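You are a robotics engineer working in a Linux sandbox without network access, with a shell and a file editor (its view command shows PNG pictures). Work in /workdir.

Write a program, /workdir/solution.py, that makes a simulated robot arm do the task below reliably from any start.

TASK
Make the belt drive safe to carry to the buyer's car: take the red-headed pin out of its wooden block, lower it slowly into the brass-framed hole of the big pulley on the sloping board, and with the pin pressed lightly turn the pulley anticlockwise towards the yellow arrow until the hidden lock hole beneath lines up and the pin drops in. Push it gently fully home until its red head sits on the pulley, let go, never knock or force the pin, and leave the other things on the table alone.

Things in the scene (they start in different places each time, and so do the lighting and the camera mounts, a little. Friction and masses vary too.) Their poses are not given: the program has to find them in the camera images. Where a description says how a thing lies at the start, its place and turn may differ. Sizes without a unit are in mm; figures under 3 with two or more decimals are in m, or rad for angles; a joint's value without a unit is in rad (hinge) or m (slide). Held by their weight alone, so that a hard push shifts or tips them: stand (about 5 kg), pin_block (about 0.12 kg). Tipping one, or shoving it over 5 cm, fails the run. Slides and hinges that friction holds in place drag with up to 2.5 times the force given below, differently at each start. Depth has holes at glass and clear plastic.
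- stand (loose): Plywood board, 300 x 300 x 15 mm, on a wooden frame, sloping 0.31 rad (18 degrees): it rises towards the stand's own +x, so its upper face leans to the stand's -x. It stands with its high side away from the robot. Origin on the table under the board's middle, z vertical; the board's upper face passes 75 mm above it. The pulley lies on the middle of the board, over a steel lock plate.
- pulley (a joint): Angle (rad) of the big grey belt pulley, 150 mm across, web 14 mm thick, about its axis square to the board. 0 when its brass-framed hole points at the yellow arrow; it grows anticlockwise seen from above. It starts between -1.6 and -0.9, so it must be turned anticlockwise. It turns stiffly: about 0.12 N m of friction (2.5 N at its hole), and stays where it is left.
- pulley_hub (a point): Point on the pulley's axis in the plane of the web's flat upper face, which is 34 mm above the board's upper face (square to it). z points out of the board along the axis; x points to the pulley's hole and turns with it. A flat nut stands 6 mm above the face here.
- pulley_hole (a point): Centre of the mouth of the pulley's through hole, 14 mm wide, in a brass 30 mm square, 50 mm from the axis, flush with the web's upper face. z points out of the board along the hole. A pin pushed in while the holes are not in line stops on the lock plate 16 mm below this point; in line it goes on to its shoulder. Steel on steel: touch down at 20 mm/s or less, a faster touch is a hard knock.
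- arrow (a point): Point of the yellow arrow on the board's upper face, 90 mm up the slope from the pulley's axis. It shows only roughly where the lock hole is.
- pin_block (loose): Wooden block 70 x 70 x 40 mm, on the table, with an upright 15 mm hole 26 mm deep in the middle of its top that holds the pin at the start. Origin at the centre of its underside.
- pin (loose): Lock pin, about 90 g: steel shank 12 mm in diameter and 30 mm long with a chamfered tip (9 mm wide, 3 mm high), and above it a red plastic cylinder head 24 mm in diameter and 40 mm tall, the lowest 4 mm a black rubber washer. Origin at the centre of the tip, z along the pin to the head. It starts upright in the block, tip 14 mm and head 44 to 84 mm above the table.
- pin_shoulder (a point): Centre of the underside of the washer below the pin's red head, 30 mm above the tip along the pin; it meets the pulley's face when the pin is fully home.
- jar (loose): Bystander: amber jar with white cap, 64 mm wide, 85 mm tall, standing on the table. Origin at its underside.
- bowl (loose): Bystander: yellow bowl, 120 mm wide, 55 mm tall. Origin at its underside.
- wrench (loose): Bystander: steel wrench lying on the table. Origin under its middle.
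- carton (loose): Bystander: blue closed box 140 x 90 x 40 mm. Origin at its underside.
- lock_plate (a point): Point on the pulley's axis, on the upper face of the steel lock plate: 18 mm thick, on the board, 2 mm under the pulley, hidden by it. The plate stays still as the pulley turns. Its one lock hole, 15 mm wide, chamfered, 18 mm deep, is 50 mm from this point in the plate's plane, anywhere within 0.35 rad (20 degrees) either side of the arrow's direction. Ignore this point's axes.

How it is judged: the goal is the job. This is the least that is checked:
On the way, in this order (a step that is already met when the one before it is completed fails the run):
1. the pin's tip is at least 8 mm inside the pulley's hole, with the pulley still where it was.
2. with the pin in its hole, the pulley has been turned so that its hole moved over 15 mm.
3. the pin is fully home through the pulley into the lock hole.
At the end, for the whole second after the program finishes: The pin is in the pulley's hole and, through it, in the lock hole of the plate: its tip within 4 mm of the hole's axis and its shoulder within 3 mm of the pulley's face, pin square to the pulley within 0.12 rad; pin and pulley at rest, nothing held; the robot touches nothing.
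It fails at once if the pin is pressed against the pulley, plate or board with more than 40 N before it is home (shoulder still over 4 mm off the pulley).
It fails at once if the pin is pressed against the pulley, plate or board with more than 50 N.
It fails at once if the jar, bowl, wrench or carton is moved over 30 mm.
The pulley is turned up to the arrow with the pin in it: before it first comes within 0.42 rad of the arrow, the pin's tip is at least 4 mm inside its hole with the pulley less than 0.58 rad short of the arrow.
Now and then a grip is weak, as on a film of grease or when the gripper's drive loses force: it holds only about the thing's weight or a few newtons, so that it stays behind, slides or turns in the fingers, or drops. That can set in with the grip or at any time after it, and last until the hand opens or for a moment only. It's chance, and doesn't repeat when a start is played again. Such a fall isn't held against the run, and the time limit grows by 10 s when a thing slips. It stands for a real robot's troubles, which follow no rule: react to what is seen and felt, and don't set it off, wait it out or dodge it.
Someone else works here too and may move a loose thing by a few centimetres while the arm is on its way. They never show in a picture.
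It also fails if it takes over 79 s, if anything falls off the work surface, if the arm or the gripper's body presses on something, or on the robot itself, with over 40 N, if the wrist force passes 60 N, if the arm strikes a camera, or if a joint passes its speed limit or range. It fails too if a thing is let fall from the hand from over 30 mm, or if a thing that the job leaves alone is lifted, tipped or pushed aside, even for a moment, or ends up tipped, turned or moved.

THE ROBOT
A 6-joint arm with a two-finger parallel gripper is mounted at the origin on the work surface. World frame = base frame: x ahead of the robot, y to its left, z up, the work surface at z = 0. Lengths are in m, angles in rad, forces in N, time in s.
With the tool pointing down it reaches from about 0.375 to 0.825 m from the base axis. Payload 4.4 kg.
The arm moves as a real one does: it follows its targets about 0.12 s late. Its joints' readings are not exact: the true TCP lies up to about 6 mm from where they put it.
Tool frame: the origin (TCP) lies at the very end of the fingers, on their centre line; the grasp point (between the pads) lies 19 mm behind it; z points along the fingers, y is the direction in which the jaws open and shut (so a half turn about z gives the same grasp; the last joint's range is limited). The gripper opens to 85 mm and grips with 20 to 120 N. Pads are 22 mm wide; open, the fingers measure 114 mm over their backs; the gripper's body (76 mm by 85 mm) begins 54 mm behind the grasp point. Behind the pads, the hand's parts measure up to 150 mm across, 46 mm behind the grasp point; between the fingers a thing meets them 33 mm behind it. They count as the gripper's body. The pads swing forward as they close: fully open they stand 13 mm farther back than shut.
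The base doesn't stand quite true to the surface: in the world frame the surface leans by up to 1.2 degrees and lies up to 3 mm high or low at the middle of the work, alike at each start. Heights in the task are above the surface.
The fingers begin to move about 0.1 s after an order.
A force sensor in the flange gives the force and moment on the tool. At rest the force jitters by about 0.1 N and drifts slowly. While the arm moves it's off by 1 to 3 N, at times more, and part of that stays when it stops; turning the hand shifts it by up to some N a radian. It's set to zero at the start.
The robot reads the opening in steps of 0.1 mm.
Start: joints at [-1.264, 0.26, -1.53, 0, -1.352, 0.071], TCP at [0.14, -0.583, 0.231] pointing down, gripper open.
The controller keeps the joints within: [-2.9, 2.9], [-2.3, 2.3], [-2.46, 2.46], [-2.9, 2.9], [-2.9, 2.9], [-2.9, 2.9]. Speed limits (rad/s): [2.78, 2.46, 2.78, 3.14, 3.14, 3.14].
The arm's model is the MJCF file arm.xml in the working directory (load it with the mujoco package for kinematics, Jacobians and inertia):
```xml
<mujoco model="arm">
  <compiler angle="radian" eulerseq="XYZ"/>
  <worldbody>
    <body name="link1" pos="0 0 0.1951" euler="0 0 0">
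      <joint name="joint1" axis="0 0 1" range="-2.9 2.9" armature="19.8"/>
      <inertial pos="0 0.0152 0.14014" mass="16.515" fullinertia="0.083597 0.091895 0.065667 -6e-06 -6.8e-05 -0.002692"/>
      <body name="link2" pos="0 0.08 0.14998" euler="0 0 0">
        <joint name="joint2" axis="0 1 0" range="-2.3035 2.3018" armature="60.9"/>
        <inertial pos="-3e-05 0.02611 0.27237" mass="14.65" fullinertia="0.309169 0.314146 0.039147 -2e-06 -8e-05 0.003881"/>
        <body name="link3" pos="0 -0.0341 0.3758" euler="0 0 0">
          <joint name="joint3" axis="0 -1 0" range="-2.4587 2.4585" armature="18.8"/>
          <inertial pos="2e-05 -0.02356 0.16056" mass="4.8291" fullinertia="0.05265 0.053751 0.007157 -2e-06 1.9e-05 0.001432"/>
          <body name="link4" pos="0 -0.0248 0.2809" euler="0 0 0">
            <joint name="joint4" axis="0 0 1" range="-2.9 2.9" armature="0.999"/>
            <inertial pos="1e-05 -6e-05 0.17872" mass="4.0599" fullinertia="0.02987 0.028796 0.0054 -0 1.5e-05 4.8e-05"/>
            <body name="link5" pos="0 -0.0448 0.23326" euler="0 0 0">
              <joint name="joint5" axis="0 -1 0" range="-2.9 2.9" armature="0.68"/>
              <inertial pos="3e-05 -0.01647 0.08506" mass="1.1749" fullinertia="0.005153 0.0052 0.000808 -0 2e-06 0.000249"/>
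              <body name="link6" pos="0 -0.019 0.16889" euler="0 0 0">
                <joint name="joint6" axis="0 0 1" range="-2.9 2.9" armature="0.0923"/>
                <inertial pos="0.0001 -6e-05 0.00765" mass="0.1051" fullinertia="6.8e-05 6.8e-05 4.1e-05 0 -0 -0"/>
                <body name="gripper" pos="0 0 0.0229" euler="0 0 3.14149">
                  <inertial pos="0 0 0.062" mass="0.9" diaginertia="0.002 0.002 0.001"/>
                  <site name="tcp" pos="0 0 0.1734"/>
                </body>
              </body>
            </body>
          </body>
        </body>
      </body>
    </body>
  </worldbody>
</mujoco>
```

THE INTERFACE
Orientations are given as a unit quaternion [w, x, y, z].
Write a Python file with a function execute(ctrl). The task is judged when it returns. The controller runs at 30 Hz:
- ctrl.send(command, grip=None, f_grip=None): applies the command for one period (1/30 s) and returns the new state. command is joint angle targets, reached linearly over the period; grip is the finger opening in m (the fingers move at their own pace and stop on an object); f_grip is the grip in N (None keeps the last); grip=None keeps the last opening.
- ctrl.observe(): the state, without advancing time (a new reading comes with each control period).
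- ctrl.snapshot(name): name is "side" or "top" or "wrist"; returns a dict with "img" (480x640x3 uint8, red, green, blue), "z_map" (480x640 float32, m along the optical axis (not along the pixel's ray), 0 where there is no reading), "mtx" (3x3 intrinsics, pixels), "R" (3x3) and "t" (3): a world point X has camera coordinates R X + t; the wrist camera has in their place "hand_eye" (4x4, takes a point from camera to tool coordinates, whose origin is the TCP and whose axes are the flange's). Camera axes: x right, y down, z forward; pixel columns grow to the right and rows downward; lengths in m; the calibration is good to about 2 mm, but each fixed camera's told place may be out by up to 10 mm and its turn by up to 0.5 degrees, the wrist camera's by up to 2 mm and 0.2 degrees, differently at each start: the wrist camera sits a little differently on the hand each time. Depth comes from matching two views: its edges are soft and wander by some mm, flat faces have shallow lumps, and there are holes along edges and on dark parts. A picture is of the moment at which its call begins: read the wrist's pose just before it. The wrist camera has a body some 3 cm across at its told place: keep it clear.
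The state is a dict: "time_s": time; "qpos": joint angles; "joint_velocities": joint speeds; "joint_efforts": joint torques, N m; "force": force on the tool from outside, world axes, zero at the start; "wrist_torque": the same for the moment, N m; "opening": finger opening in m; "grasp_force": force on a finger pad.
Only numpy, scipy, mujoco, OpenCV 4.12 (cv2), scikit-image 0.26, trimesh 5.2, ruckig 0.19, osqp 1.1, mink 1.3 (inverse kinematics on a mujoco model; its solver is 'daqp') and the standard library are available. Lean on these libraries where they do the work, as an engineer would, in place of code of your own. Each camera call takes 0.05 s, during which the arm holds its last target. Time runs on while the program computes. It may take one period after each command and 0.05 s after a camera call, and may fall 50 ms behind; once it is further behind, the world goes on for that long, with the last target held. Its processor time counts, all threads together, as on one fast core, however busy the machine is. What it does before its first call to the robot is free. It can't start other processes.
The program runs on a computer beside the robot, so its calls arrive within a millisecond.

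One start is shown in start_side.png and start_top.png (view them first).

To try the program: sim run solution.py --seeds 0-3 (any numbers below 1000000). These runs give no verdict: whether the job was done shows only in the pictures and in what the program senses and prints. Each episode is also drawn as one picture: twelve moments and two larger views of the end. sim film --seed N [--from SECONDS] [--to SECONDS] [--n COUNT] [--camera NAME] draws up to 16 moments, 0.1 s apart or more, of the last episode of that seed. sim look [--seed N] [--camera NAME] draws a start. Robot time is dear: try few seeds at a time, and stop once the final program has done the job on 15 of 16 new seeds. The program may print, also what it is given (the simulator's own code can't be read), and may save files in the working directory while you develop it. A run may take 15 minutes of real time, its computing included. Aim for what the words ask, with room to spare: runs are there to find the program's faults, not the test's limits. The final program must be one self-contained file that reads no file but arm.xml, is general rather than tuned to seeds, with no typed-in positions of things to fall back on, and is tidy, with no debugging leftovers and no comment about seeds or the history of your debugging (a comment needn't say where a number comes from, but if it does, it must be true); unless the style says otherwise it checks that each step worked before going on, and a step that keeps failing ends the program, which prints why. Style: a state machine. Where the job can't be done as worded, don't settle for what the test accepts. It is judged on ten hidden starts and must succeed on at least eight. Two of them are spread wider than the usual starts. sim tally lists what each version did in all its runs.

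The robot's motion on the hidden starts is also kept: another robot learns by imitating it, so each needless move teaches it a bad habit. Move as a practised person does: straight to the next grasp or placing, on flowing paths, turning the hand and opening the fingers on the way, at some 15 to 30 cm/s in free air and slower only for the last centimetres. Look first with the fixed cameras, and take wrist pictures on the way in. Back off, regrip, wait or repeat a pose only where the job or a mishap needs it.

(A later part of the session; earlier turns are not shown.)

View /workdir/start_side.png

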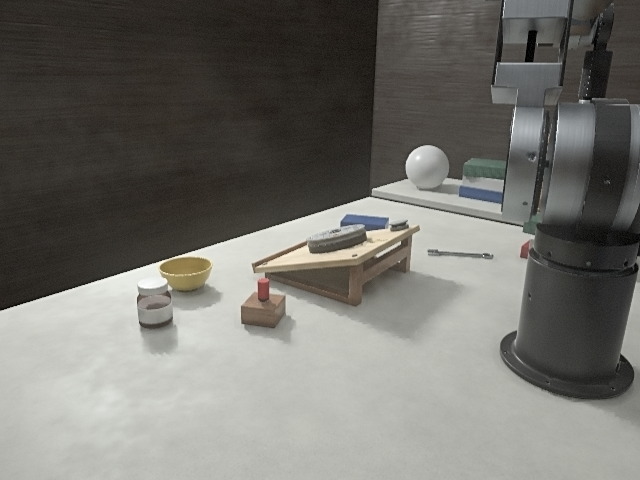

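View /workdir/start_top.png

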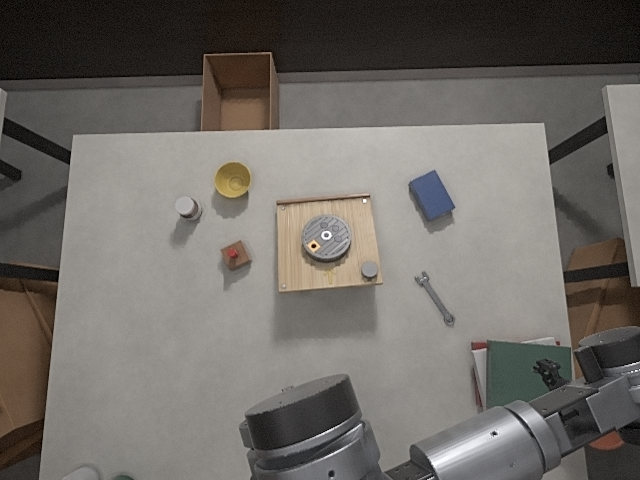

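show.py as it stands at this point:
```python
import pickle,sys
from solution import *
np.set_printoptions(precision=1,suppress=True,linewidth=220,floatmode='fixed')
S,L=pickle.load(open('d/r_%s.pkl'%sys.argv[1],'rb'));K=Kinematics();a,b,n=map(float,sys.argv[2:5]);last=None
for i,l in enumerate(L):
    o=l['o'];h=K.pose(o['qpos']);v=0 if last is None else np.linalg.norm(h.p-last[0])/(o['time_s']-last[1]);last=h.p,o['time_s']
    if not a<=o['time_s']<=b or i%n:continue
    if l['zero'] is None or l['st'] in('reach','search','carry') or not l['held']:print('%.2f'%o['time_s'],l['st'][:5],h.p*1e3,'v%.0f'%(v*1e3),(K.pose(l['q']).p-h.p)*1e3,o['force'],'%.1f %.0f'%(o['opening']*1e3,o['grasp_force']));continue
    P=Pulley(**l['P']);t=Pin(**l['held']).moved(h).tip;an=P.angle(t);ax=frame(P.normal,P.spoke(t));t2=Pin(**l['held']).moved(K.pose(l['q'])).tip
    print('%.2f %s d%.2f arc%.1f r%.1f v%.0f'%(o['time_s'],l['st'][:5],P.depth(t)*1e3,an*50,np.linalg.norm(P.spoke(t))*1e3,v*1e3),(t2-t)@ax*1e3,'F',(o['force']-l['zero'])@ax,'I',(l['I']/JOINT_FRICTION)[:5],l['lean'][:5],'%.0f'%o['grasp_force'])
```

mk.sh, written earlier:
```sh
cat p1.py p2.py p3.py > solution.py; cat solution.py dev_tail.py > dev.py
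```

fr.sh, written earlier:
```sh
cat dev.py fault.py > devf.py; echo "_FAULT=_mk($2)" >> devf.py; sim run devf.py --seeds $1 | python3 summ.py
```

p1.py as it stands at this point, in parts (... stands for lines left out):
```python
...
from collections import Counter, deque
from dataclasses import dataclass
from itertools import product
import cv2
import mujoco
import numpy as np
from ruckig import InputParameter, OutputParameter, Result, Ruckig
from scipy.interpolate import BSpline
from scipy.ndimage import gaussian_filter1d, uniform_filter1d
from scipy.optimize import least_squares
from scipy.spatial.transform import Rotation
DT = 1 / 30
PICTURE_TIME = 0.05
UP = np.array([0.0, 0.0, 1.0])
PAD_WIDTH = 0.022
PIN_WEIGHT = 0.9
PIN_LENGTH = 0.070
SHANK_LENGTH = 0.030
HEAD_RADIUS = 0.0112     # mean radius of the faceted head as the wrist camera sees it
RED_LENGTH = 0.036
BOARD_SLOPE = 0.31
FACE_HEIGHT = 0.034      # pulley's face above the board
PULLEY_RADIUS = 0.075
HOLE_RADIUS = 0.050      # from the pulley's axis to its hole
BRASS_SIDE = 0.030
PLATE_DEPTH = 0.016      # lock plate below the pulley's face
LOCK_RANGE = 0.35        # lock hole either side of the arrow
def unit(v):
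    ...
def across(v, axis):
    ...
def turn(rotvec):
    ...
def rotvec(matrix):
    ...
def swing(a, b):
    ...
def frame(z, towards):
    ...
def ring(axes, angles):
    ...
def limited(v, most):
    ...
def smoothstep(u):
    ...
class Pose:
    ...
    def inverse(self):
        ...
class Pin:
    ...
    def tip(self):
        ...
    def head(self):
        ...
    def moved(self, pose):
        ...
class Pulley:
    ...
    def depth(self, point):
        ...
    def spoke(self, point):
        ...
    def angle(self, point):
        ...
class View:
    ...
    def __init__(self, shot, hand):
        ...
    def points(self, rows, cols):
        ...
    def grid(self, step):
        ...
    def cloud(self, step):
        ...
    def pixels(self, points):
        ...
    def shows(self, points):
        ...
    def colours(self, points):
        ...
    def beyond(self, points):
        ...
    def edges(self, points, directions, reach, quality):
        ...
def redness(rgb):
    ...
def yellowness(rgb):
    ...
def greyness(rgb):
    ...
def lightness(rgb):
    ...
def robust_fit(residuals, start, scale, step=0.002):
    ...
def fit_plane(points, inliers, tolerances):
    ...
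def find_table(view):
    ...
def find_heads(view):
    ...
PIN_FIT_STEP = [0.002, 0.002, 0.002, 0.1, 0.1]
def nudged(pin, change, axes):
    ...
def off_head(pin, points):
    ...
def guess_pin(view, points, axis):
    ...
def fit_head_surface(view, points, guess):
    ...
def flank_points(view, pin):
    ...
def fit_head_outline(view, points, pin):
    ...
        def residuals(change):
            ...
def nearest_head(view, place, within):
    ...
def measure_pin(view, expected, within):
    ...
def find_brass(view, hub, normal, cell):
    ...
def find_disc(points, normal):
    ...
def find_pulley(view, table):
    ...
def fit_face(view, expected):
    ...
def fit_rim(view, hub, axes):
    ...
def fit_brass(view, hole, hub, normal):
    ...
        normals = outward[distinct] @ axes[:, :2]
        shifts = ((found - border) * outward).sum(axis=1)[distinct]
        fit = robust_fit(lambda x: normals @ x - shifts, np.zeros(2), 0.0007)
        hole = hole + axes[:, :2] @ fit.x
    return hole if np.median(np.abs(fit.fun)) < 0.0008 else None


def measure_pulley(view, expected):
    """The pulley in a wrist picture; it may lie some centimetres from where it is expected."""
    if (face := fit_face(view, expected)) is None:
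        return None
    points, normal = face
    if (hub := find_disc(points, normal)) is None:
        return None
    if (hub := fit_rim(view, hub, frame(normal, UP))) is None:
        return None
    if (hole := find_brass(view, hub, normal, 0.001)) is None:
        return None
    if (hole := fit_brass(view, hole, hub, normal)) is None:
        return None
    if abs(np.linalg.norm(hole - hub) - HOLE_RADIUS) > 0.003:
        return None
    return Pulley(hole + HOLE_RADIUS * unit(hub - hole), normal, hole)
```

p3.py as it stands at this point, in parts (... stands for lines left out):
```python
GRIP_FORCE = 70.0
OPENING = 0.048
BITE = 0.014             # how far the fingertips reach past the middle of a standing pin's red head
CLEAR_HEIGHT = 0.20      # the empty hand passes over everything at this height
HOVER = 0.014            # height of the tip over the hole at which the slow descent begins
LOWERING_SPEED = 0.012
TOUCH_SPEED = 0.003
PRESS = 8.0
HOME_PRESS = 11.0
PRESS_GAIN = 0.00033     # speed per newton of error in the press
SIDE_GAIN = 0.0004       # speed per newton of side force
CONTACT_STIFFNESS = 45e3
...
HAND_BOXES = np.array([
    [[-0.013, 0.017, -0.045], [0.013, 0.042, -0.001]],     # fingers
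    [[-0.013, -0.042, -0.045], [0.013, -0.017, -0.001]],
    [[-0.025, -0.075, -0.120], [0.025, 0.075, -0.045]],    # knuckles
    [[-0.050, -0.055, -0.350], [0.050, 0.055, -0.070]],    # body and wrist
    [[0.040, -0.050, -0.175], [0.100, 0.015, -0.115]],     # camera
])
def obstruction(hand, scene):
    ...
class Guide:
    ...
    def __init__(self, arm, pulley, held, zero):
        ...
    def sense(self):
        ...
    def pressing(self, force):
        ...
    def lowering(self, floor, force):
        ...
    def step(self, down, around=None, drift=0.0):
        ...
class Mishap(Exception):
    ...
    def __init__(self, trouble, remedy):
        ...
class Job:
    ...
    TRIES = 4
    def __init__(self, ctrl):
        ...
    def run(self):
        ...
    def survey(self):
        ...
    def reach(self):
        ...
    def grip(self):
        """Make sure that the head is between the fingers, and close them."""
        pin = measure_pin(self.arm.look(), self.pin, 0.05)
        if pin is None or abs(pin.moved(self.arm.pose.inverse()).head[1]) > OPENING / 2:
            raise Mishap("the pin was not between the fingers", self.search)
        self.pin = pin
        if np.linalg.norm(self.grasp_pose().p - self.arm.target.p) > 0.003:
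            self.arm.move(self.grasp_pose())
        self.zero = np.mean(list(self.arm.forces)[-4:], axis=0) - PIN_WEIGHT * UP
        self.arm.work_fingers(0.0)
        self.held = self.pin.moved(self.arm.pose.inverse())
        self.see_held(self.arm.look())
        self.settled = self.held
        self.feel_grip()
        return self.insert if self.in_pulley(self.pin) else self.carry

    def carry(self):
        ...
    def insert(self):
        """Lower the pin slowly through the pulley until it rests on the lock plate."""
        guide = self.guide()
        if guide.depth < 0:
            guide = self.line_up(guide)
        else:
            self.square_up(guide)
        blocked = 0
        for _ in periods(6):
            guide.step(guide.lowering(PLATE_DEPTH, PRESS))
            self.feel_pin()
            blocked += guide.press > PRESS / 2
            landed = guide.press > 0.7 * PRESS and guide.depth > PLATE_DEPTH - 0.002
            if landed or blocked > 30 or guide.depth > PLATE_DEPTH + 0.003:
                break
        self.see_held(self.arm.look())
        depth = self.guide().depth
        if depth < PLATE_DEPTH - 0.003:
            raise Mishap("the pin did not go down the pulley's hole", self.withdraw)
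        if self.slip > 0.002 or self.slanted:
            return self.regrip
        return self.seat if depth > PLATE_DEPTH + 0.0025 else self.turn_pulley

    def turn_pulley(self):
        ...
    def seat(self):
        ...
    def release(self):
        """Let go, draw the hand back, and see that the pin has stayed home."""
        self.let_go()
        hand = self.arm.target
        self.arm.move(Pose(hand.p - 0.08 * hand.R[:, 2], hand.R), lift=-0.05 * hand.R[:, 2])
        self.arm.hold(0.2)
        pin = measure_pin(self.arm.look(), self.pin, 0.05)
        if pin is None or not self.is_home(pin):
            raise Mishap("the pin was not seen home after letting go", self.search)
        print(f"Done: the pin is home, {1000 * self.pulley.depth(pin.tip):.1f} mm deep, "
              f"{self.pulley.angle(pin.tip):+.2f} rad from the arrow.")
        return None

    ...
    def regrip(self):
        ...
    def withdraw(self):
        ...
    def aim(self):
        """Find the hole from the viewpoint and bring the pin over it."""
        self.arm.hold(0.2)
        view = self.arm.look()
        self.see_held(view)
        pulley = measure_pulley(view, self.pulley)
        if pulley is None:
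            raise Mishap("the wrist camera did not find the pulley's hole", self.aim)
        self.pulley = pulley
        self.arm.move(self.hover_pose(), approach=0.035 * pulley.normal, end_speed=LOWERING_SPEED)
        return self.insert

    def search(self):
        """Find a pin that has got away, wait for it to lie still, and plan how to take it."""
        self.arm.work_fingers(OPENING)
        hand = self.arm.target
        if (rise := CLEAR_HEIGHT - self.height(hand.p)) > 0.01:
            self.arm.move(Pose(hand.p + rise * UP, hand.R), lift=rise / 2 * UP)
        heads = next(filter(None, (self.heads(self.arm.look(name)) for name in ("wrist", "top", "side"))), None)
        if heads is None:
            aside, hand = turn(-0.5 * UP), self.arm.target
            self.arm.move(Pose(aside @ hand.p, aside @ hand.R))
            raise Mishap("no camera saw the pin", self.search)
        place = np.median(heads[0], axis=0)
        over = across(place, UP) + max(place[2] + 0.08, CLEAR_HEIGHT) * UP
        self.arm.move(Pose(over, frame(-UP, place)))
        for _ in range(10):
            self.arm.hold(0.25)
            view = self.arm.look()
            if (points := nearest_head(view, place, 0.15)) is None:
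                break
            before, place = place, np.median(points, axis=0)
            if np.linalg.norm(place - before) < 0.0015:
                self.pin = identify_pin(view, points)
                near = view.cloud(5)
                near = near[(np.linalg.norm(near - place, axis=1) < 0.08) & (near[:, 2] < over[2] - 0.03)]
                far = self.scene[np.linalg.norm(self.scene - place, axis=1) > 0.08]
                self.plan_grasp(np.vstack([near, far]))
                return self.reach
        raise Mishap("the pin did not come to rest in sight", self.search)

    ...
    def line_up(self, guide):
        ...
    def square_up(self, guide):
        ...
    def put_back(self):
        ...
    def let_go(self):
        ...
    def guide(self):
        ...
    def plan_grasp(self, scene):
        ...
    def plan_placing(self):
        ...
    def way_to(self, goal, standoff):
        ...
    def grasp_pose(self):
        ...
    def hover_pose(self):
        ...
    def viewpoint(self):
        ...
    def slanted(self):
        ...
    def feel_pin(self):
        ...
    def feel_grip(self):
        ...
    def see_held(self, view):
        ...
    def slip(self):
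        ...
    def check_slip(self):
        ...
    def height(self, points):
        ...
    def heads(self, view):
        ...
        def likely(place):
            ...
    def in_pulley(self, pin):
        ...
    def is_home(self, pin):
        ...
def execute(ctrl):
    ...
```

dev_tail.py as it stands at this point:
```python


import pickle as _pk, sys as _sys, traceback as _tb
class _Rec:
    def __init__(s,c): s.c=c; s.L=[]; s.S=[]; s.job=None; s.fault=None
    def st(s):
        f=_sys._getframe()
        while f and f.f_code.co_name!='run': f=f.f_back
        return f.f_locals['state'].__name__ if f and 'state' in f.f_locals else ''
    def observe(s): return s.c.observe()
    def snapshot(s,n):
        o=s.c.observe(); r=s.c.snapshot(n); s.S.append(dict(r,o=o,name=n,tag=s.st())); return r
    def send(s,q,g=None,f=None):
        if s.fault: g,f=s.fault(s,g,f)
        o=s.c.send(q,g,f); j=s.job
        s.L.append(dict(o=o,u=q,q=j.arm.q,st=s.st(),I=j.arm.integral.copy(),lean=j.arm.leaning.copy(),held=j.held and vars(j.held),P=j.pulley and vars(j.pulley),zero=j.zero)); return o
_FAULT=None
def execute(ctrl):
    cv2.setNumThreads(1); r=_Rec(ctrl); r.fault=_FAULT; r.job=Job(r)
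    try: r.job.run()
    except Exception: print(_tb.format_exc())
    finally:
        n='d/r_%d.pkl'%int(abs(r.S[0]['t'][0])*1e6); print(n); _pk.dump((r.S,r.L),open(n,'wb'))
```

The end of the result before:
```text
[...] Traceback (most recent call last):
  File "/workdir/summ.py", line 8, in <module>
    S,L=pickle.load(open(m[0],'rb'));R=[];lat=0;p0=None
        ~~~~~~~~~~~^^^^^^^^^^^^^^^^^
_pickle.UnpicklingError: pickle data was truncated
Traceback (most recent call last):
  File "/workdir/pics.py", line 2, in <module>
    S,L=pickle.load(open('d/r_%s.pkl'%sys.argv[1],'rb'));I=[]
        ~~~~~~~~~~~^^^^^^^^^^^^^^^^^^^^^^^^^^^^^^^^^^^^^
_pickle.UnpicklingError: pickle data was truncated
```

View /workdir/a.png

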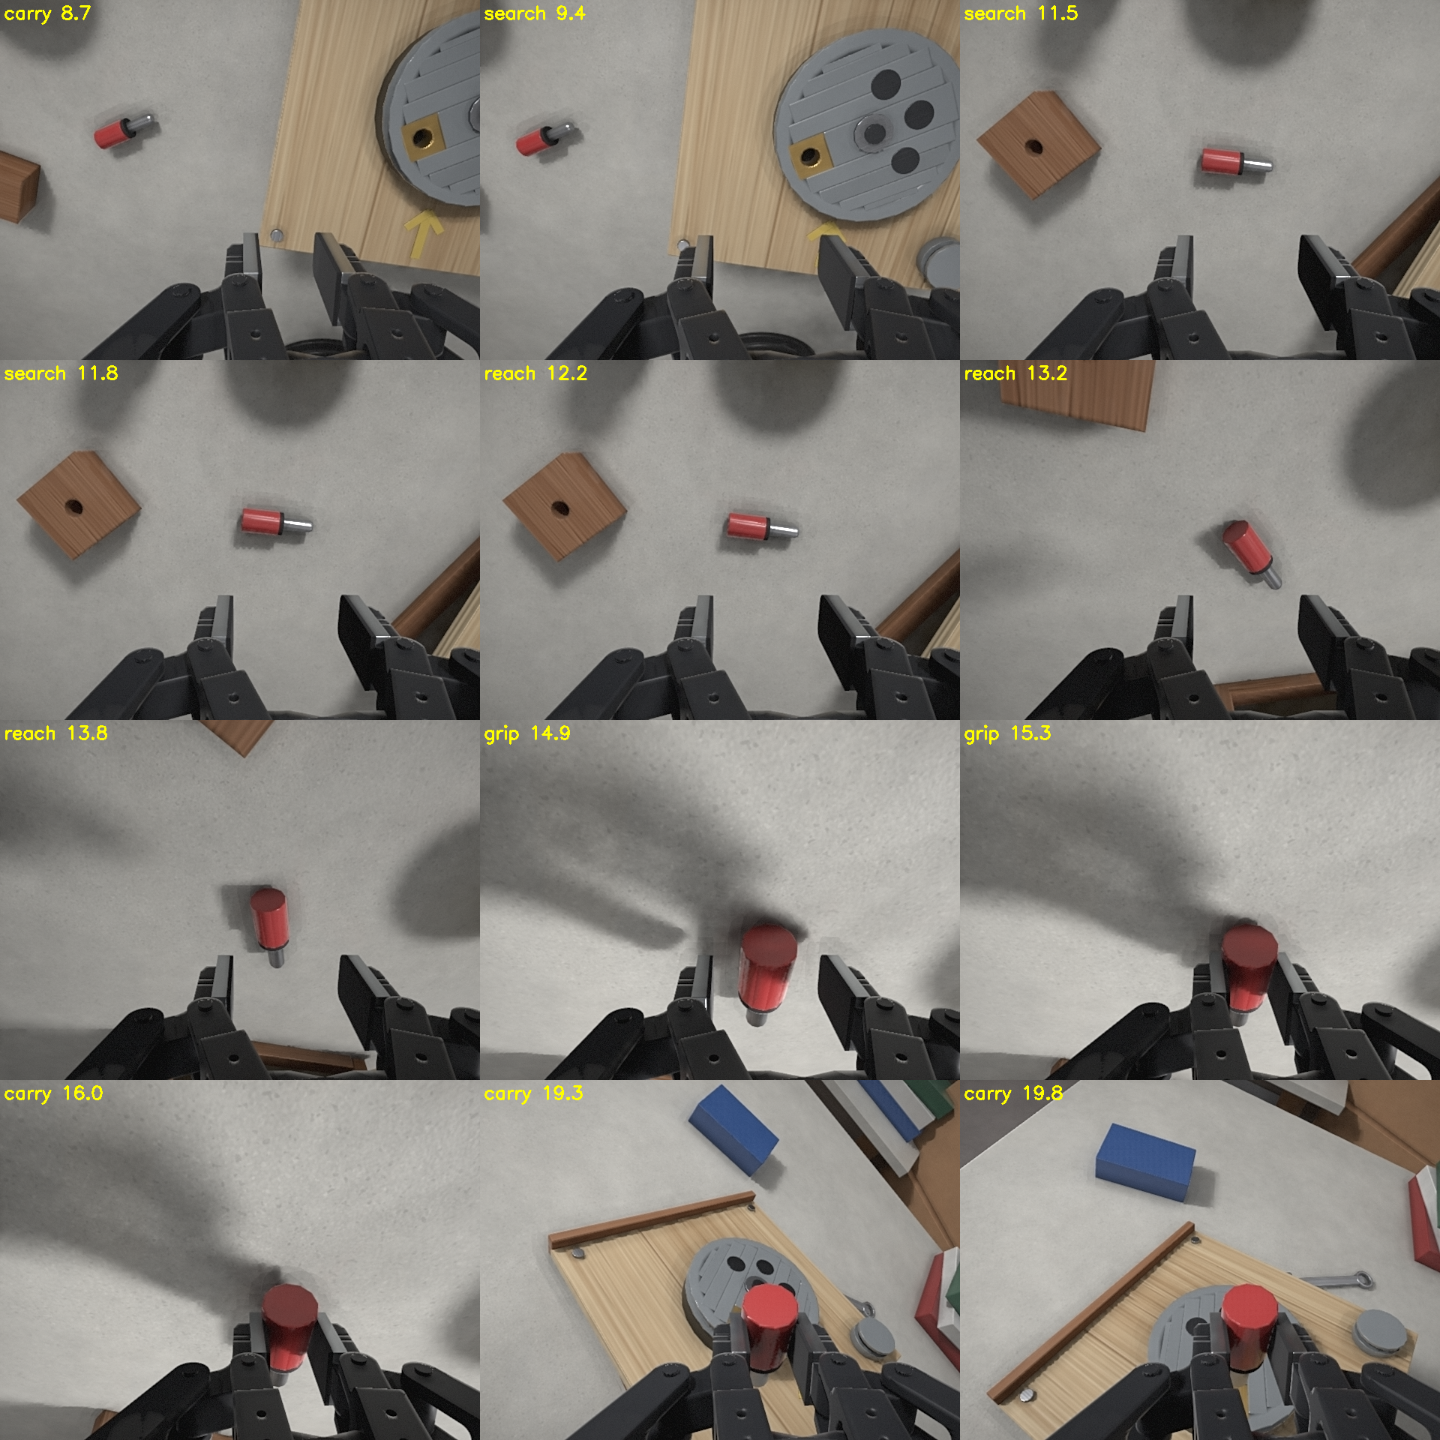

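```bash
cd /workdir; python3 - <<'E'
s=open('p1.py').read()
a=s.index("def measure_pulley")
s=s[:a]+'''def measure_disc(view, expected):
    """Hub and normal of the pulley in a wrist picture; it may lie some centimetres from where expected."""
    if (face := fit_face(view, expected)) is None:
        return None
    points, normal = face
    if (hub := find_disc(points, normal)) is None:
        return None
    hub = fit_rim(view, hub, frame(normal, UP))
    return None if hub is None else (hub, normal)


def track_pulley(view, pulley):
    """The pulley brought up to date as far as can be while the pin hides its hole."""
    if disc := measure_disc(view, pulley):
        hub, normal = disc
    elif face := fit_face(view, pulley):
        points, normal = face
        hub = pulley.hub + (points.mean(axis=0) - pulley.hub) @ normal * normal
    else:
        return pulley
    return Pulley(hub, normal, pulley.hole + hub - pulley.hub)


def measure_pulley(view, expected):
    """The pulley and its hole in a wrist picture."""
    if (disc := measure_disc(view, expected)) is None:
        return None
    hub, normal = disc
'''+s[s.index("    if (hole := find_brass(view, hub, normal, 0.001))"):]
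open('p1.py','w').write(s)
s=open('p3.py').read()
s=s.replace('''        pin = measure_pin(self.arm.look(), self.pin, 0.05)
        if pin is None or abs(''','''        view = self.arm.look()
        pin = measure_pin(view, self.pin, 0.05)
        if pin is None or abs(''')
s=s.replace('''        self.pin = pin
        if np.linalg.norm(self.grasp_pose()''','''        self.pin = pin
        if np.linalg.norm(pin.tip - self.pulley.hub) < PULLEY_RADIUS:
            self.pulley = track_pulley(view, self.pulley)
        if np.linalg.norm(self.grasp_pose()''')
s=s.replace('''        self.see_held(self.arm.look())
        if self.is_home(''','''        view = self.arm.look()
        self.see_held(view)
        self.pulley = track_pulley(view, self.pulley)
        if self.is_home(''')
s=s.replace('''        pin = measure_pin(self.arm.look(), self.pin, 0.05)
        if pin is None or not self.is_home''','''        view = self.arm.look()
        pin, self.pulley = measure_pin(view, self.pin, 0.05), track_pulley(view, self.pulley)
        if pin is None or not self.is_home''')
open('p3.py','w').write(s)
s=open('dev_tail.py').read()
s=s.replace("_pk.dump((r.S,r.L)","_pk.dump((r.S[:2]+r.S[2:][-18:],r.L)")
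open('dev_tail.py','w').write(s)
E
sh mk.sh; sh fr.sh 0 "'carry',40,.026"; python3 show.py 79096 22 35 5 | cut -c1-100; python3 show.py 72935 16 22 4 | cut -c1-100
```

```text
seed 0: ran (45.05 s)  {'wrist_N': 18.63, 'joint_speed': 0.43}
    0.0 s survey | 0.0 s reach | 5.5 s grip | 6.0 s carry | 9.1 s the pin is not seen in the hand | 9.1 s search | 11.8 s reach | 14.9 s grip | 15.3 s carry | 20.1 s aim | 22.4 s insert | 25.7 s regrip | 26.2 s reach | 30.1 s grip | 30.5 s insert | 34.0 s turn_pulley | 39.7 s seat | 41.7 s release | Done: the pin is home, 29.9 mm deep, +0.31 rad from the arrow. | d/r_79096.pkl | 1 run
    lift-lat 1.3 maxdt 0.08; insert: side 3.3 press 7.2 v@mouth 13 v@plate 3 d 16.1; turn: press 8.0 max 16.1 side 3.3 drag 6.9; seat: press 11.4 lat 8.0 v 16
22.13 aim d-21.53 arc-49.1 r50.0 v38 [ 0.0 -0.2 -3.1] F [ 8.1 -6.2 -9.0] I [ 0.9  1.0 -1.0 -1.0  1.0
22.30 aim d-16.83 arc-49.1 r50.0 v23 [ 0.0 -0.2 -1.8] F [ 8.8 -6.5 -8.6] I [ 1.0  0.9 -1.0 -1.0  1.0
22.47 inser d-14.01 arc-49.1 r50.0 v13 [ 0.1 -0.2 -0.8] F [-0.2  0.1 -0.2] I [ 1.0  0.9 -1.0 -1.0  1
22.63 inser d-12.35 arc-49.3 r50.2 v11 [-0.1 -0.0 -1.1] F [-0.7  0.2 -0.4] I [ 1.0  0.9 -1.0 -1.0  1
22.80 inser d-10.35 arc-49.2 r50.2 v12 [-0.2 -0.1 -1.2] F [ 0.6 -0.6 -0.1] I [ 0.9  1.0 -1.0 -1.0  1
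23.02 inser d-8.04 arc-49.1 r49.6 v8 [ 0.1 -0.2 -0.8] F [-0.3  0.6  0.6] I [ 1.0  1.0 -1.0 -1.1  1.0
23.18 inser d-6.34 arc-49.2 r50.0 v12 [-0.1 -0.1 -1.1] F [ 0.2  0.3 -0.9] I [ 1.0  1.0 -1.0 -0.7  1.
23.35 inser d-4.28 arc-49.2 r50.2 v13 [-0.2 -0.1 -1.1] F [ 0.3 -0.5 -0.1] I [ 1.0  1.0 -1.0 -0.5  1.
23.52 inser d-2.62 arc-49.3 r50.1 v11 [-0.1  0.1 -1.2] F [0.5 0.0 0.0] I [ 1.0  1.0 -1.0 -0.8  1.0] 
23.68 inser d-0.66 arc-49.3 r50.1 v12 [-0.1  0.0 -1.2] F [-0.2  1.0  0.4] I [ 1.0  1.0 -1.0 -0.9  1.
23.85 inser d1.39 arc-49.2 r50.1 v12 [-0.1 -0.1 -1.2] F [-0.3 -0.4 -0.2] I [ 0.9  1.0 -1.0 -1.0  1.0
24.02 inser d3.48 arc-49.2 r50.2 v13 [-0.2 -0.1 -1.1] F [-0.1 -0.2 -0.9] I [ 1.0  1.0 -1.0 -1.1  1.0
24.18 inser d5.59 arc-49.1 r50.2 v13 [-0.2 -0.2 -1.0] F [-0.6 -0.3  0.2] I [ 1.0  1.0 -1.0 -1.1  1.0
24.35 inser d7.27 arc-49.2 r50.1 v12 [-0.1 -0.0 -1.3] F [-0.7 -0.3  0.6] I [ 1.0  1.0 -1.0 -1.1  1.0
24.52 inser d9.41 arc-49.2 r50.1 v13 [-0.1 -0.1 -1.2] F [-0.1  0.6  0.2] I [ 1.0  1.0 -1.0 -1.1  1.0
24.68 inser d11.47 arc-49.2 r50.1 v13 [-0.2 -0.1 -1.1] F [0.8 0.5 0.2] I [ 1.0  1.0 -1.0 -1.1  1.0] 
24.85 inser d13.59 arc-49.0 r50.2 v12 [-0.2 -0.2 -0.6] F [-0.2  0.2 -0.3] I [ 1.0  1.0 -1.0 -1.1  1.
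25.02 inser d14.70 arc-49.2 r50.0 v6 [-0.0 -0.1 -0.2] F [-0.2  0.1  0.1] I [ 1.0  1.0 -1.0 -1.1  1.0
25.18 inser d15.31 arc-49.2 r50.0 v2 [-0.0 -0.1 -0.1] F [-0.3  0.1 -0.4] I [ 1.0  0.9 -1.0 -1.1  1.0
25.35 inser d15.75 arc-49.2 r50.1 v3 [-0.1 -0.1 -0.2] F [-0.1  0.4 -0.5] I [ 0.9  0.9 -1.0 -1.1  1.0
25.52 inser d15.89 arc-49.3 r50.0 v2 [-0.0 -0.0 -0.4] F [0.1 0.4 1.4] I [ 1.0  1.0 -1.0 -1.0  1.0] [
25.68 inser d16.02 arc-49.3 r50.0 v1 [-0.0  0.0 -0.6] F [0.1 1.0 5.6] I [ 1.0  1.0 -1.0 -1.0  1.0] [
25.90 regri d15.80 arc-49.3 r50.2 v1 [ 0.0  0.1 -0.6] F [0.2 0.5 1.3] I [ 1.0  1.0 -1.0 -1.0  1.1] [
26.07 regri d16.18 arc-49.8 r50.3 v1 [-0.1  0.6 -0.2] F [0.1 0.5 2.0] I [ 1.0  1.0 -1.1 -0.9  1.1] [
26.23 reach [549.4 -82.4 144.4] v0 [-0.5 -0.1 -0.0] [-1.2 -3.3 -4.5] 48.0 0
26.40 reach [549.3 -82.4 144.6] v6 [-0.6  0.7  0.4] [-1.3 -3.2 -4.8] 48.0 0
26.57 reach [548.0 -81.4 145.2] v11 [0.5 2.1 1.5] [-1.6 -3.6 -5.5] 48.0 0
26.73 reach [547.7 -78.5 147.0] v29 [0.3 3.7 3.2] [-1.3 -3.9 -6.1] 48.0 0
26.90 reach [547.1 -72.9 151.4] v54 [-0.1  7.1  5.5] [-1.8 -3.6 -6.1] 48.0 0
27.07 reach [545.6 -62.4 159.5] v102 [-0.3 13.2  9.9] [-0.5 -3.6 -6.5] 48.0 0
27.23 reach [544.1 -42.8 171.5] v152 [ 0.6 11.8 16.6] [-0.9 -2.6 -6.9] 48.0 0
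27.45 reach [544.0 -24.8 196.5] v136 [ 3.5 -1.5  6.8] [-1.8 -1.8 -4.0] 48.0 0
27.62 reach [546.9 -22.8 208.2] v76 [ 8.8 -9.6  6.5] [-3.4 -0.9 -4.9] 48.0 0
27.78 reach [555.6 -30.7 220.3] v106 [  8.6 -11.5   1.6] [-4.2 -0.4 -3.0] 48.0 0
27.95 reach [563.0 -40.8 227.5] v74 [  6.1 -10.8   0.4] [-4.5 -2.7 -3.0] 48.0 0
28.12 reach [570.2 -49.1 233.6] v95 [  3.2 -12.4  -1.0] [-5.0 -0.5 -2.8] 48.0 0
28.28 reach [575.6 -59.2 242.4] v80 [  1.7 -13.5  -8.5] [-6.2 -0.7 -1.6] 48.0 0
28.50 reach [582.2 -74.2 240.8] v85 [ -3.5  -7.9 -12.4] [-6.3 -2.7 -0.1] 48.0 0
28.67 reach [578.5 -78.1 231.8] v57 [ -1.7 -11.2 -15.0] [-6.8 -1.2 -0.3] 48.0 0
28.83 reach [577.9 -85.4 222.5] v88 [ -5.3  -7.0 -21.8] [-7.3 -3.4  0.6] 48.0 0
29.05 reach [573.7 -88.9 194.2] v166 [ -9.5  -2.5 -21.7] [-6.6 -2.8  2.3] 48.0 0
29.22 reach [565.6 -91.2 166.5] v162 [-6.4  0.4 -9.4] [-6.5 -4.4  0.9] 48.0 0
29.38 reach [556.9 -89.6 149.9] v84 [-0.8 -0.1 -2.9] [-7.8 -3.5  1.4] 48.0 0
29.55 reach [554.0 -89.0 141.4] v44 [-0.1  0.1 -1.0] [-8.1 -2.1  1.7] 48.0 0
29.72 reach [552.3 -88.7 135.9] v28 [0.3 0.3 0.1] [-7.1 -2.9  1.5] 48.0 0
29.88 reach [551.1 -88.5 132.4] v18 [0.6 0.4 1.0] [-7.6 -2.4  2.1] 48.0 0
30.05 reach [550.5 -88.4 130.6] v7 [1.1 0.3 2.2] [-7.0 -2.8  2.1] 48.0 0
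30.27 grip d3.16 arc-24.0 r71.1 v2 [-0.3 -0.2  2.5] F [0.1 0.1 1.2] I [ 1.1  0.0 -0.9  1.0  1.0] [ 1
30.43 grip d3.15 arc-24.1 r71.2 v1 [-0.4 -0.0  2.5] F [ 1.4 -1.1  7.1] I [ 1.0 -0.1 -0.9  0.9  1.0] 
30.65 inser d15.47 arc-46.7 r49.0 v9 [-0.4 -0.2  2.4] F [ 2.4 -0.7  0.0] I [ 1.0 -0.2 -0.9  0.9  1.0
30.82 inser d13.76 arc-47.2 r48.8 v6 [-0.2  0.3  0.8] F [0.9 1.2 0.6] I [ 1.0 -0.9 -1.0  0.9  1.1] [
30.98 inser d13.51 arc-47.1 r48.9 v3 [-0.2  0.3  0.6] F [-0.1  0.6  0.2] I [ 1.0 -1.1 -1.1  0.8  1.1
31.15 inser d13.19 arc-47.1 r48.9 v4 [-0.2  0.2  0.3] F [-0.6 -0.0  0.3] I [ 1.0 -1.2 -1.1  0.6  1.0
31.32 inser d12.95 arc-47.1 r48.8 v3 [-0.2  0.3  0.1] F [-0.6 -0.7 -0.6] I [ 1.0 -1.2 -1.1  0.2  1.0
31.48 inser d12.85 arc-47.2 r48.8 v3 [-0.1  0.3  0.0] F [-0.2 -0.1 -0.3] I [ 1.0 -1.2 -1.1 -0.2  1.0
31.65 inser d12.81 arc-47.0 r48.4 v5 [ 0.2  0.2 -0.0] F [ 0.4 -1.2 -0.3] I [ 1.1 -1.1 -1.1 -0.7  1.0
31.82 inser d12.76 arc-47.1 r48.4 v3 [ 0.3  0.2 -0.1] F [ 0.9 -2.0  0.1] I [ 1.1 -1.1 -1.1 -0.9  1.0
31.98 inser d12.71 arc-47.2 r48.5 v5 [ 0.2  0.2 -0.1] F [-0.2 -1.4 -0.6] I [ 1.1 -1.1 -1.1 -1.0  1.0
32.15 inser d12.74 arc-47.3 r48.7 v3 [-0.0  0.3 -0.1] F [-0.6 -0.6 -0.3] I [ 1.1 -1.1 -1.1 -1.0  1.0
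32.32 inser d12.82 arc-47.3 r48.7 v3 [-0.1  0.3  0.0] F [-0.3 -1.1 -0.9] I [ 1.0 -1.1 -1.1 -1.0  1.0
32.48 inser d12.79 arc-47.3 r48.7 v3 [-0.0  0.3 -0.0] F [-0.0 -1.0 -1.0] I [ 0.9 -1.1 -1.1 -1.0  1.0
32.65 inser d12.72 arc-47.3 r48.7 v3 [-0.1  0.3 -0.1] F [-1.5 -1.3 -0.5] I [ 0.9 -1.1 -1.1 -1.0  1.0
32.82 inser d12.52 arc-47.3 r48.8 v3 [-0.1  0.3 -0.3] F [-0.5 -1.4 -0.9] I [ 0.9 -1.0 -1.1 -1.0  0.9
32.98 inser d12.54 arc-47.4 r48.8 v2 [-0.1  0.4 -1.5] F [-0.2 -0.7 -0.3] I [ 0.9 -0.9 -1.0 -1.0  0.9
33.15 inser d13.90 arc-47.4 r48.8 v10 [-0.1  0.4 -1.4] F [-0.1 -2.5 -0.6] I [ 1.0 -0.9 -1.0 -0.9  0.
33.32 inser d15.21 arc-47.3 r48.8 v5 [-0.1  0.2 -0.6] F [-0.5 -2.9 -0.1] I [ 0.9 -0.9 -1.0 -0.6  0.9
33.48 inser d15.80 arc-47.4 r48.8 v3 [-0.1  0.2 -0.6] F [ 0.2 -2.2 -0.7] I [ 0.9 -0.9 -1.0 -0.1  0.9
33.65 inser d16.03 arc-47.6 r48.7 v1 [-0.0  0.3 -0.7] F [ 0.7 -0.7  4.8] I [ 0.9 -0.9 -1.0  0.2  0.9
33.82 inser d16.05 arc-47.7 r48.6 v0 [ 0.0  0.4 -0.8] F [ 0.5 -0.3  5.2] I [ 0.9 -0.9 -1.0  0.5  0.9
34.03 turn_ d16.06 arc-47.9 r48.6 v0 [ 0.0  0.5 -0.9] F [0.9 0.4 6.7] I [ 0.9 -0.9 -1.0  0.5  0.9] [
34.20 turn_ d16.10 arc-47.9 r48.6 v0 [ 0.1  0.9 -0.9] F [ 0.9 -0.2  8.5] I [ 0.8 -0.9 -1.0  0.5  0.9
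34.37 turn_ d16.07 arc-47.7 r48.7 v2 [-0.1  1.5 -1.0] F [-0.3 -2.2  7.8] I [ 0.7 -0.9 -1.0  0.5  0.9
34.53 turn_ d16.05 arc-47.0 r48.7 v8 [-0.1  2.3 -1.0] F [ 0.3 -3.8  7.0] I [ 0.8 -0.9 -1.0  0.5  0.9
34.70 turn_ d16.06 arc-45.3 r48.5 v11 [ 0.0  2.5 -1.0] F [ 1.0 -4.3  8.2] I [ 0.8 -0.9 -1.0  0.5  0.
34.87 turn_ d16.05 arc-43.3 r48.6 v13 [ 0.0  2.8 -1.1] F [ 0.4 -4.6  7.3] I [ 0.8 -0.9 -1.0  0.5  0.
16.02 seat d16.79 arc-23.3 r51.9 v0 [-0.0  0.9 -1.1] F [ 4.0 -6.2  9.7] I [ 0.9 -0.9 -1.0  0.8  1.0]
16.15 seat d16.79 arc-23.3 r51.8 v0 [ 0.2  0.7 -1.2] F [ 3.8 -6.3 10.1] I [ 0.9 -0.9 -1.0  0.8  1.0]
16.28 seat d16.79 arc-23.7 r51.9 v3 [ 0.1  0.9 -1.3] F [ 1.5 -3.3  7.8] I [ 0.9 -1.0 -1.0  0.8  1.0]
16.42 seat d16.79 arc-23.9 r52.0 v1 [ 0.1  1.0 -1.4] F [ 1.1 -1.8  8.3] I [ 0.9 -1.0 -1.0  0.8  1.0]
16.60 regri d16.03 arc-26.0 r48.4 v0 [ 0.1  1.1 -1.4] F [ 1.3 -2.0  8.2] I [ 0.9 -0.9 -1.0  0.8  1.0
16.73 regri d16.88 arc-25.6 r48.9 v9 [-0.4  0.7 -0.6] F [-0.2  0.2  0.6] I [ 0.9 -0.7 -1.1  0.7  1.0
16.87 regri d17.22 arc-25.5 r49.1 v0 [-0.6  0.6 -0.3] F [-0.8  0.3  0.8] I [ 0.8 -0.3 -1.1  0.7  1.0
17.00 regri d17.22 arc-25.5 r49.1 v0 [-0.6  0.6 -0.3] F [-0.8  0.4  1.0] I [ 0.8 -0.0 -1.0  0.6  1.0
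17.18 grip d17.22 arc-25.5 r49.1 v0 [-0.7  0.5 -0.2] F [-0.4  0.0  0.8] I [ 0.7  0.3 -0.9  0.4  1.0]
17.32 grip d17.45 arc-25.6 r48.9 v7 [-1.3 -0.3  0.1] F [-0.6  0.8  1.0] I [ 0.7  0.6 -0.6  0.3  0.9]
17.45 grip d16.71 arc-26.2 r48.0 v12 [-2.0 -1.4 -0.4] F [-0.3  0.7  0.6] I [0.8 0.9 0.2 0.5 0.1] [ 1
17.58 grip d16.31 arc-28.0 r46.3 v22 [-2.6 -2.5 -0.3] F [0.6 0.1 1.0] I [ 0.9  1.1  0.7  0.6 -0.4] [
17.72 grip d15.95 arc-31.3 r43.8 v30 [-2.1 -2.3 -0.3] F [-0.2  0.6  0.4] I [ 1.0  1.3  1.0  0.7 -0.6
17.85 grip d16.07 arc-34.5 r41.7 v23 [-1.2 -1.5  0.0] F [ 0.5  0.1 -0.3] I [ 1.0  1.3  1.1  0.8 -0.8
17.98 grip d16.44 arc-36.6 r40.4 v13 [-0.2 -0.3  0.5] F [0.3 0.9 1.3] I [ 1.0  1.2  1.0  0.9 -0.9] [
18.12 grip d16.62 arc-37.2 r40.1 v0 [0.1 0.2 0.7] F [0.1 0.7 1.2] I [ 0.9  0.9  1.0  1.0 -0.9] [ 1.0
18.25 grip d16.63 arc-37.2 r40.1 v0 [0.1 0.1 0.7] F [-0.2  1.0  1.2] I [ 0.9  0.7  0.9  1.0 -1.0] [ 
18.43 inser d15.58 arc-26.9 r52.3 v0 [0.1 0.1 0.9] F [-0.5  2.0  5.8] I [ 0.9  0.5  0.8  1.1 -1.0] [
18.57 inser d15.13 arc-26.8 r52.4 v10 [0.0 0.1 1.1] F [-2.1  1.4  0.2] I [ 0.8  0.3  0.7  1.1 -1.0] 
18.70 inser d14.60 arc-27.0 r52.1 v3 [0.3 0.3 1.1] F [ 0.1  2.0 -0.0] I [ 0.8 -0.6 -0.1  0.9 -0.2] [
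18.83 inser d14.41 arc-27.0 r52.1 v3 [0.3 0.4 1.2] F [-0.8  0.7  0.6] I [ 0.7 -0.9 -0.6  0.4  0.3] [
18.97 inser d13.98 arc-27.0 r52.2 v6 [0.3 0.4 1.0] F [-1.9  1.0 -0.4] I [ 0.8 -1.2 -0.9 -0.2  0.6] [
19.10 inser d13.34 arc-27.0 r52.2 v6 [0.2 0.3 0.5] F [-3.2  0.1 -0.5] I [ 0.9 -1.3 -1.0 -0.6  0.8] [
19.23 inser d12.93 arc-27.0 r52.2 v4 [0.1 0.4 0.2] F [-1.9 -0.1 -0.4] I [ 0.9 -1.3 -1.1 -0.9  0.9] [
19.37 inser d12.75 arc-27.0 r52.1 v3 [0.1 0.4 0.1] F [-1.6 -0.6 -0.2] I [ 0.9 -1.2 -1.1 -1.0  0.9] [
19.50 inser d12.71 arc-26.7 r51.9 v3 [0.3 0.0 0.1] F [-1.5 -0.5 -1.0] I [ 1.0 -1.1 -1.1 -1.1  0.9] [
19.63 inser d12.68 arc-26.7 r51.9 v3 [0.3 0.0 0.1] F [-0.7 -0.4 -0.5] I [ 1.0 -1.1 -1.1 -1.0  0.9] [
19.77 inser d12.67 arc-26.7 r51.9 v3 [0.3 0.0 0.1] F [-1.3 -0.5 -0.3] I [ 1.0 -1.1 -1.1 -1.0  1.0] [
19.90 inser d12.65 arc-26.7 r51.9 v3 [0.3 0.1 0.0] F [-1.4 -0.5 -0.0] I [ 1.1 -1.1 -1.1 -1.0  1.0] [
20.03 inser d12.59 arc-26.7 r51.8 v3 [ 0.3  0.1 -0.0] F [-2.0 -0.6  0.3] I [ 1.1 -1.1 -1.1 -1.1  1.0
20.17 inser d12.55 arc-26.7 r51.8 v3 [ 0.3  0.1 -0.0] F [-1.8 -0.9  0.7] I [ 1.1 -1.1 -1.1 -1.1  0.9
20.30 inser d12.51 arc-26.7 r51.8 v4 [ 0.4  0.0 -0.1] F [-1.5 -1.4  0.1] I [ 1.2 -1.1 -1.1 -1.1  0.9
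20.43 inser d12.49 arc-26.8 r51.8 v4 [ 0.3  0.1 -0.1] F [-2.2 -0.2 -0.0] I [ 1.1 -1.1 -1.1 -1.1  0.9
20.57 inser d12.46 arc-26.9 r51.8 v3 [ 0.3  0.2 -0.1] F [-2.4  0.4  0.4] I [ 1.1 -1.1 -1.1 -1.1  0.9
20.70 inser d12.33 arc-26.9 r51.8 v3 [ 0.2  0.2 -0.2] F [-2.5  0.0 -0.3] I [ 1.0 -1.1 -1.1 -1.0  0.9
20.83 inser d12.20 arc-26.9 r51.8 v2 [ 0.1  0.2 -0.4] F [-2.5 -1.2 -0.0] I [ 1.0 -1.0 -1.1 -1.0  0.9
20.97 inser d12.30 arc-26.9 r51.7 v3 [ 0.2  0.2 -1.6] F [-1.5 -0.5  0.8] I [ 0.9 -1.0 -1.0 -1.0  0.9
21.10 inser d13.46 arc-26.9 r51.7 v11 [ 0.2  0.2 -1.6] F [-1.5  0.1  0.2] I [ 0.9 -0.9 -1.0 -1.0  0.
21.23 inser d14.78 arc-26.8 r51.7 v8 [ 0.1  0.1 -0.9] F [-2.6 -0.1  0.8] I [ 1.0 -0.9 -1.0 -1.0  0.9
21.37 inser d15.51 arc-26.8 r51.7 v4 [ 0.1  0.1 -0.5] F [-2.5 -0.7  0.6] I [ 0.9 -0.9 -1.0 -1.0  0.9
21.50 inser d15.67 arc-26.9 r51.5 v1 [ 0.2  0.2 -0.6] F [-0.6 -0.2  4.8] I [ 0.8 -0.9 -1.0 -1.0  0.9
21.68 turn_ d15.80 arc-27.1 r51.2 v0 [ 0.3  0.3 -0.7] F [-0.3 -0.2  6.7] I [ 0.7 -0.9 -1.0 -1.0  0.9
21.82 turn_ d15.82 arc-27.1 r51.2 v0 [ 0.3  0.6 -0.8] F [-0.6 -0.3  6.6] I [ 0.4 -0.9 -1.1 -1.0  0.9
21.95 turn_ d15.82 arc-27.1 r51.3 v1 [ 0.2  1.2 -0.8] F [-0.8 -0.8  7.2] I [ 0.3 -0.9 -1.0 -1.0  0.9
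```

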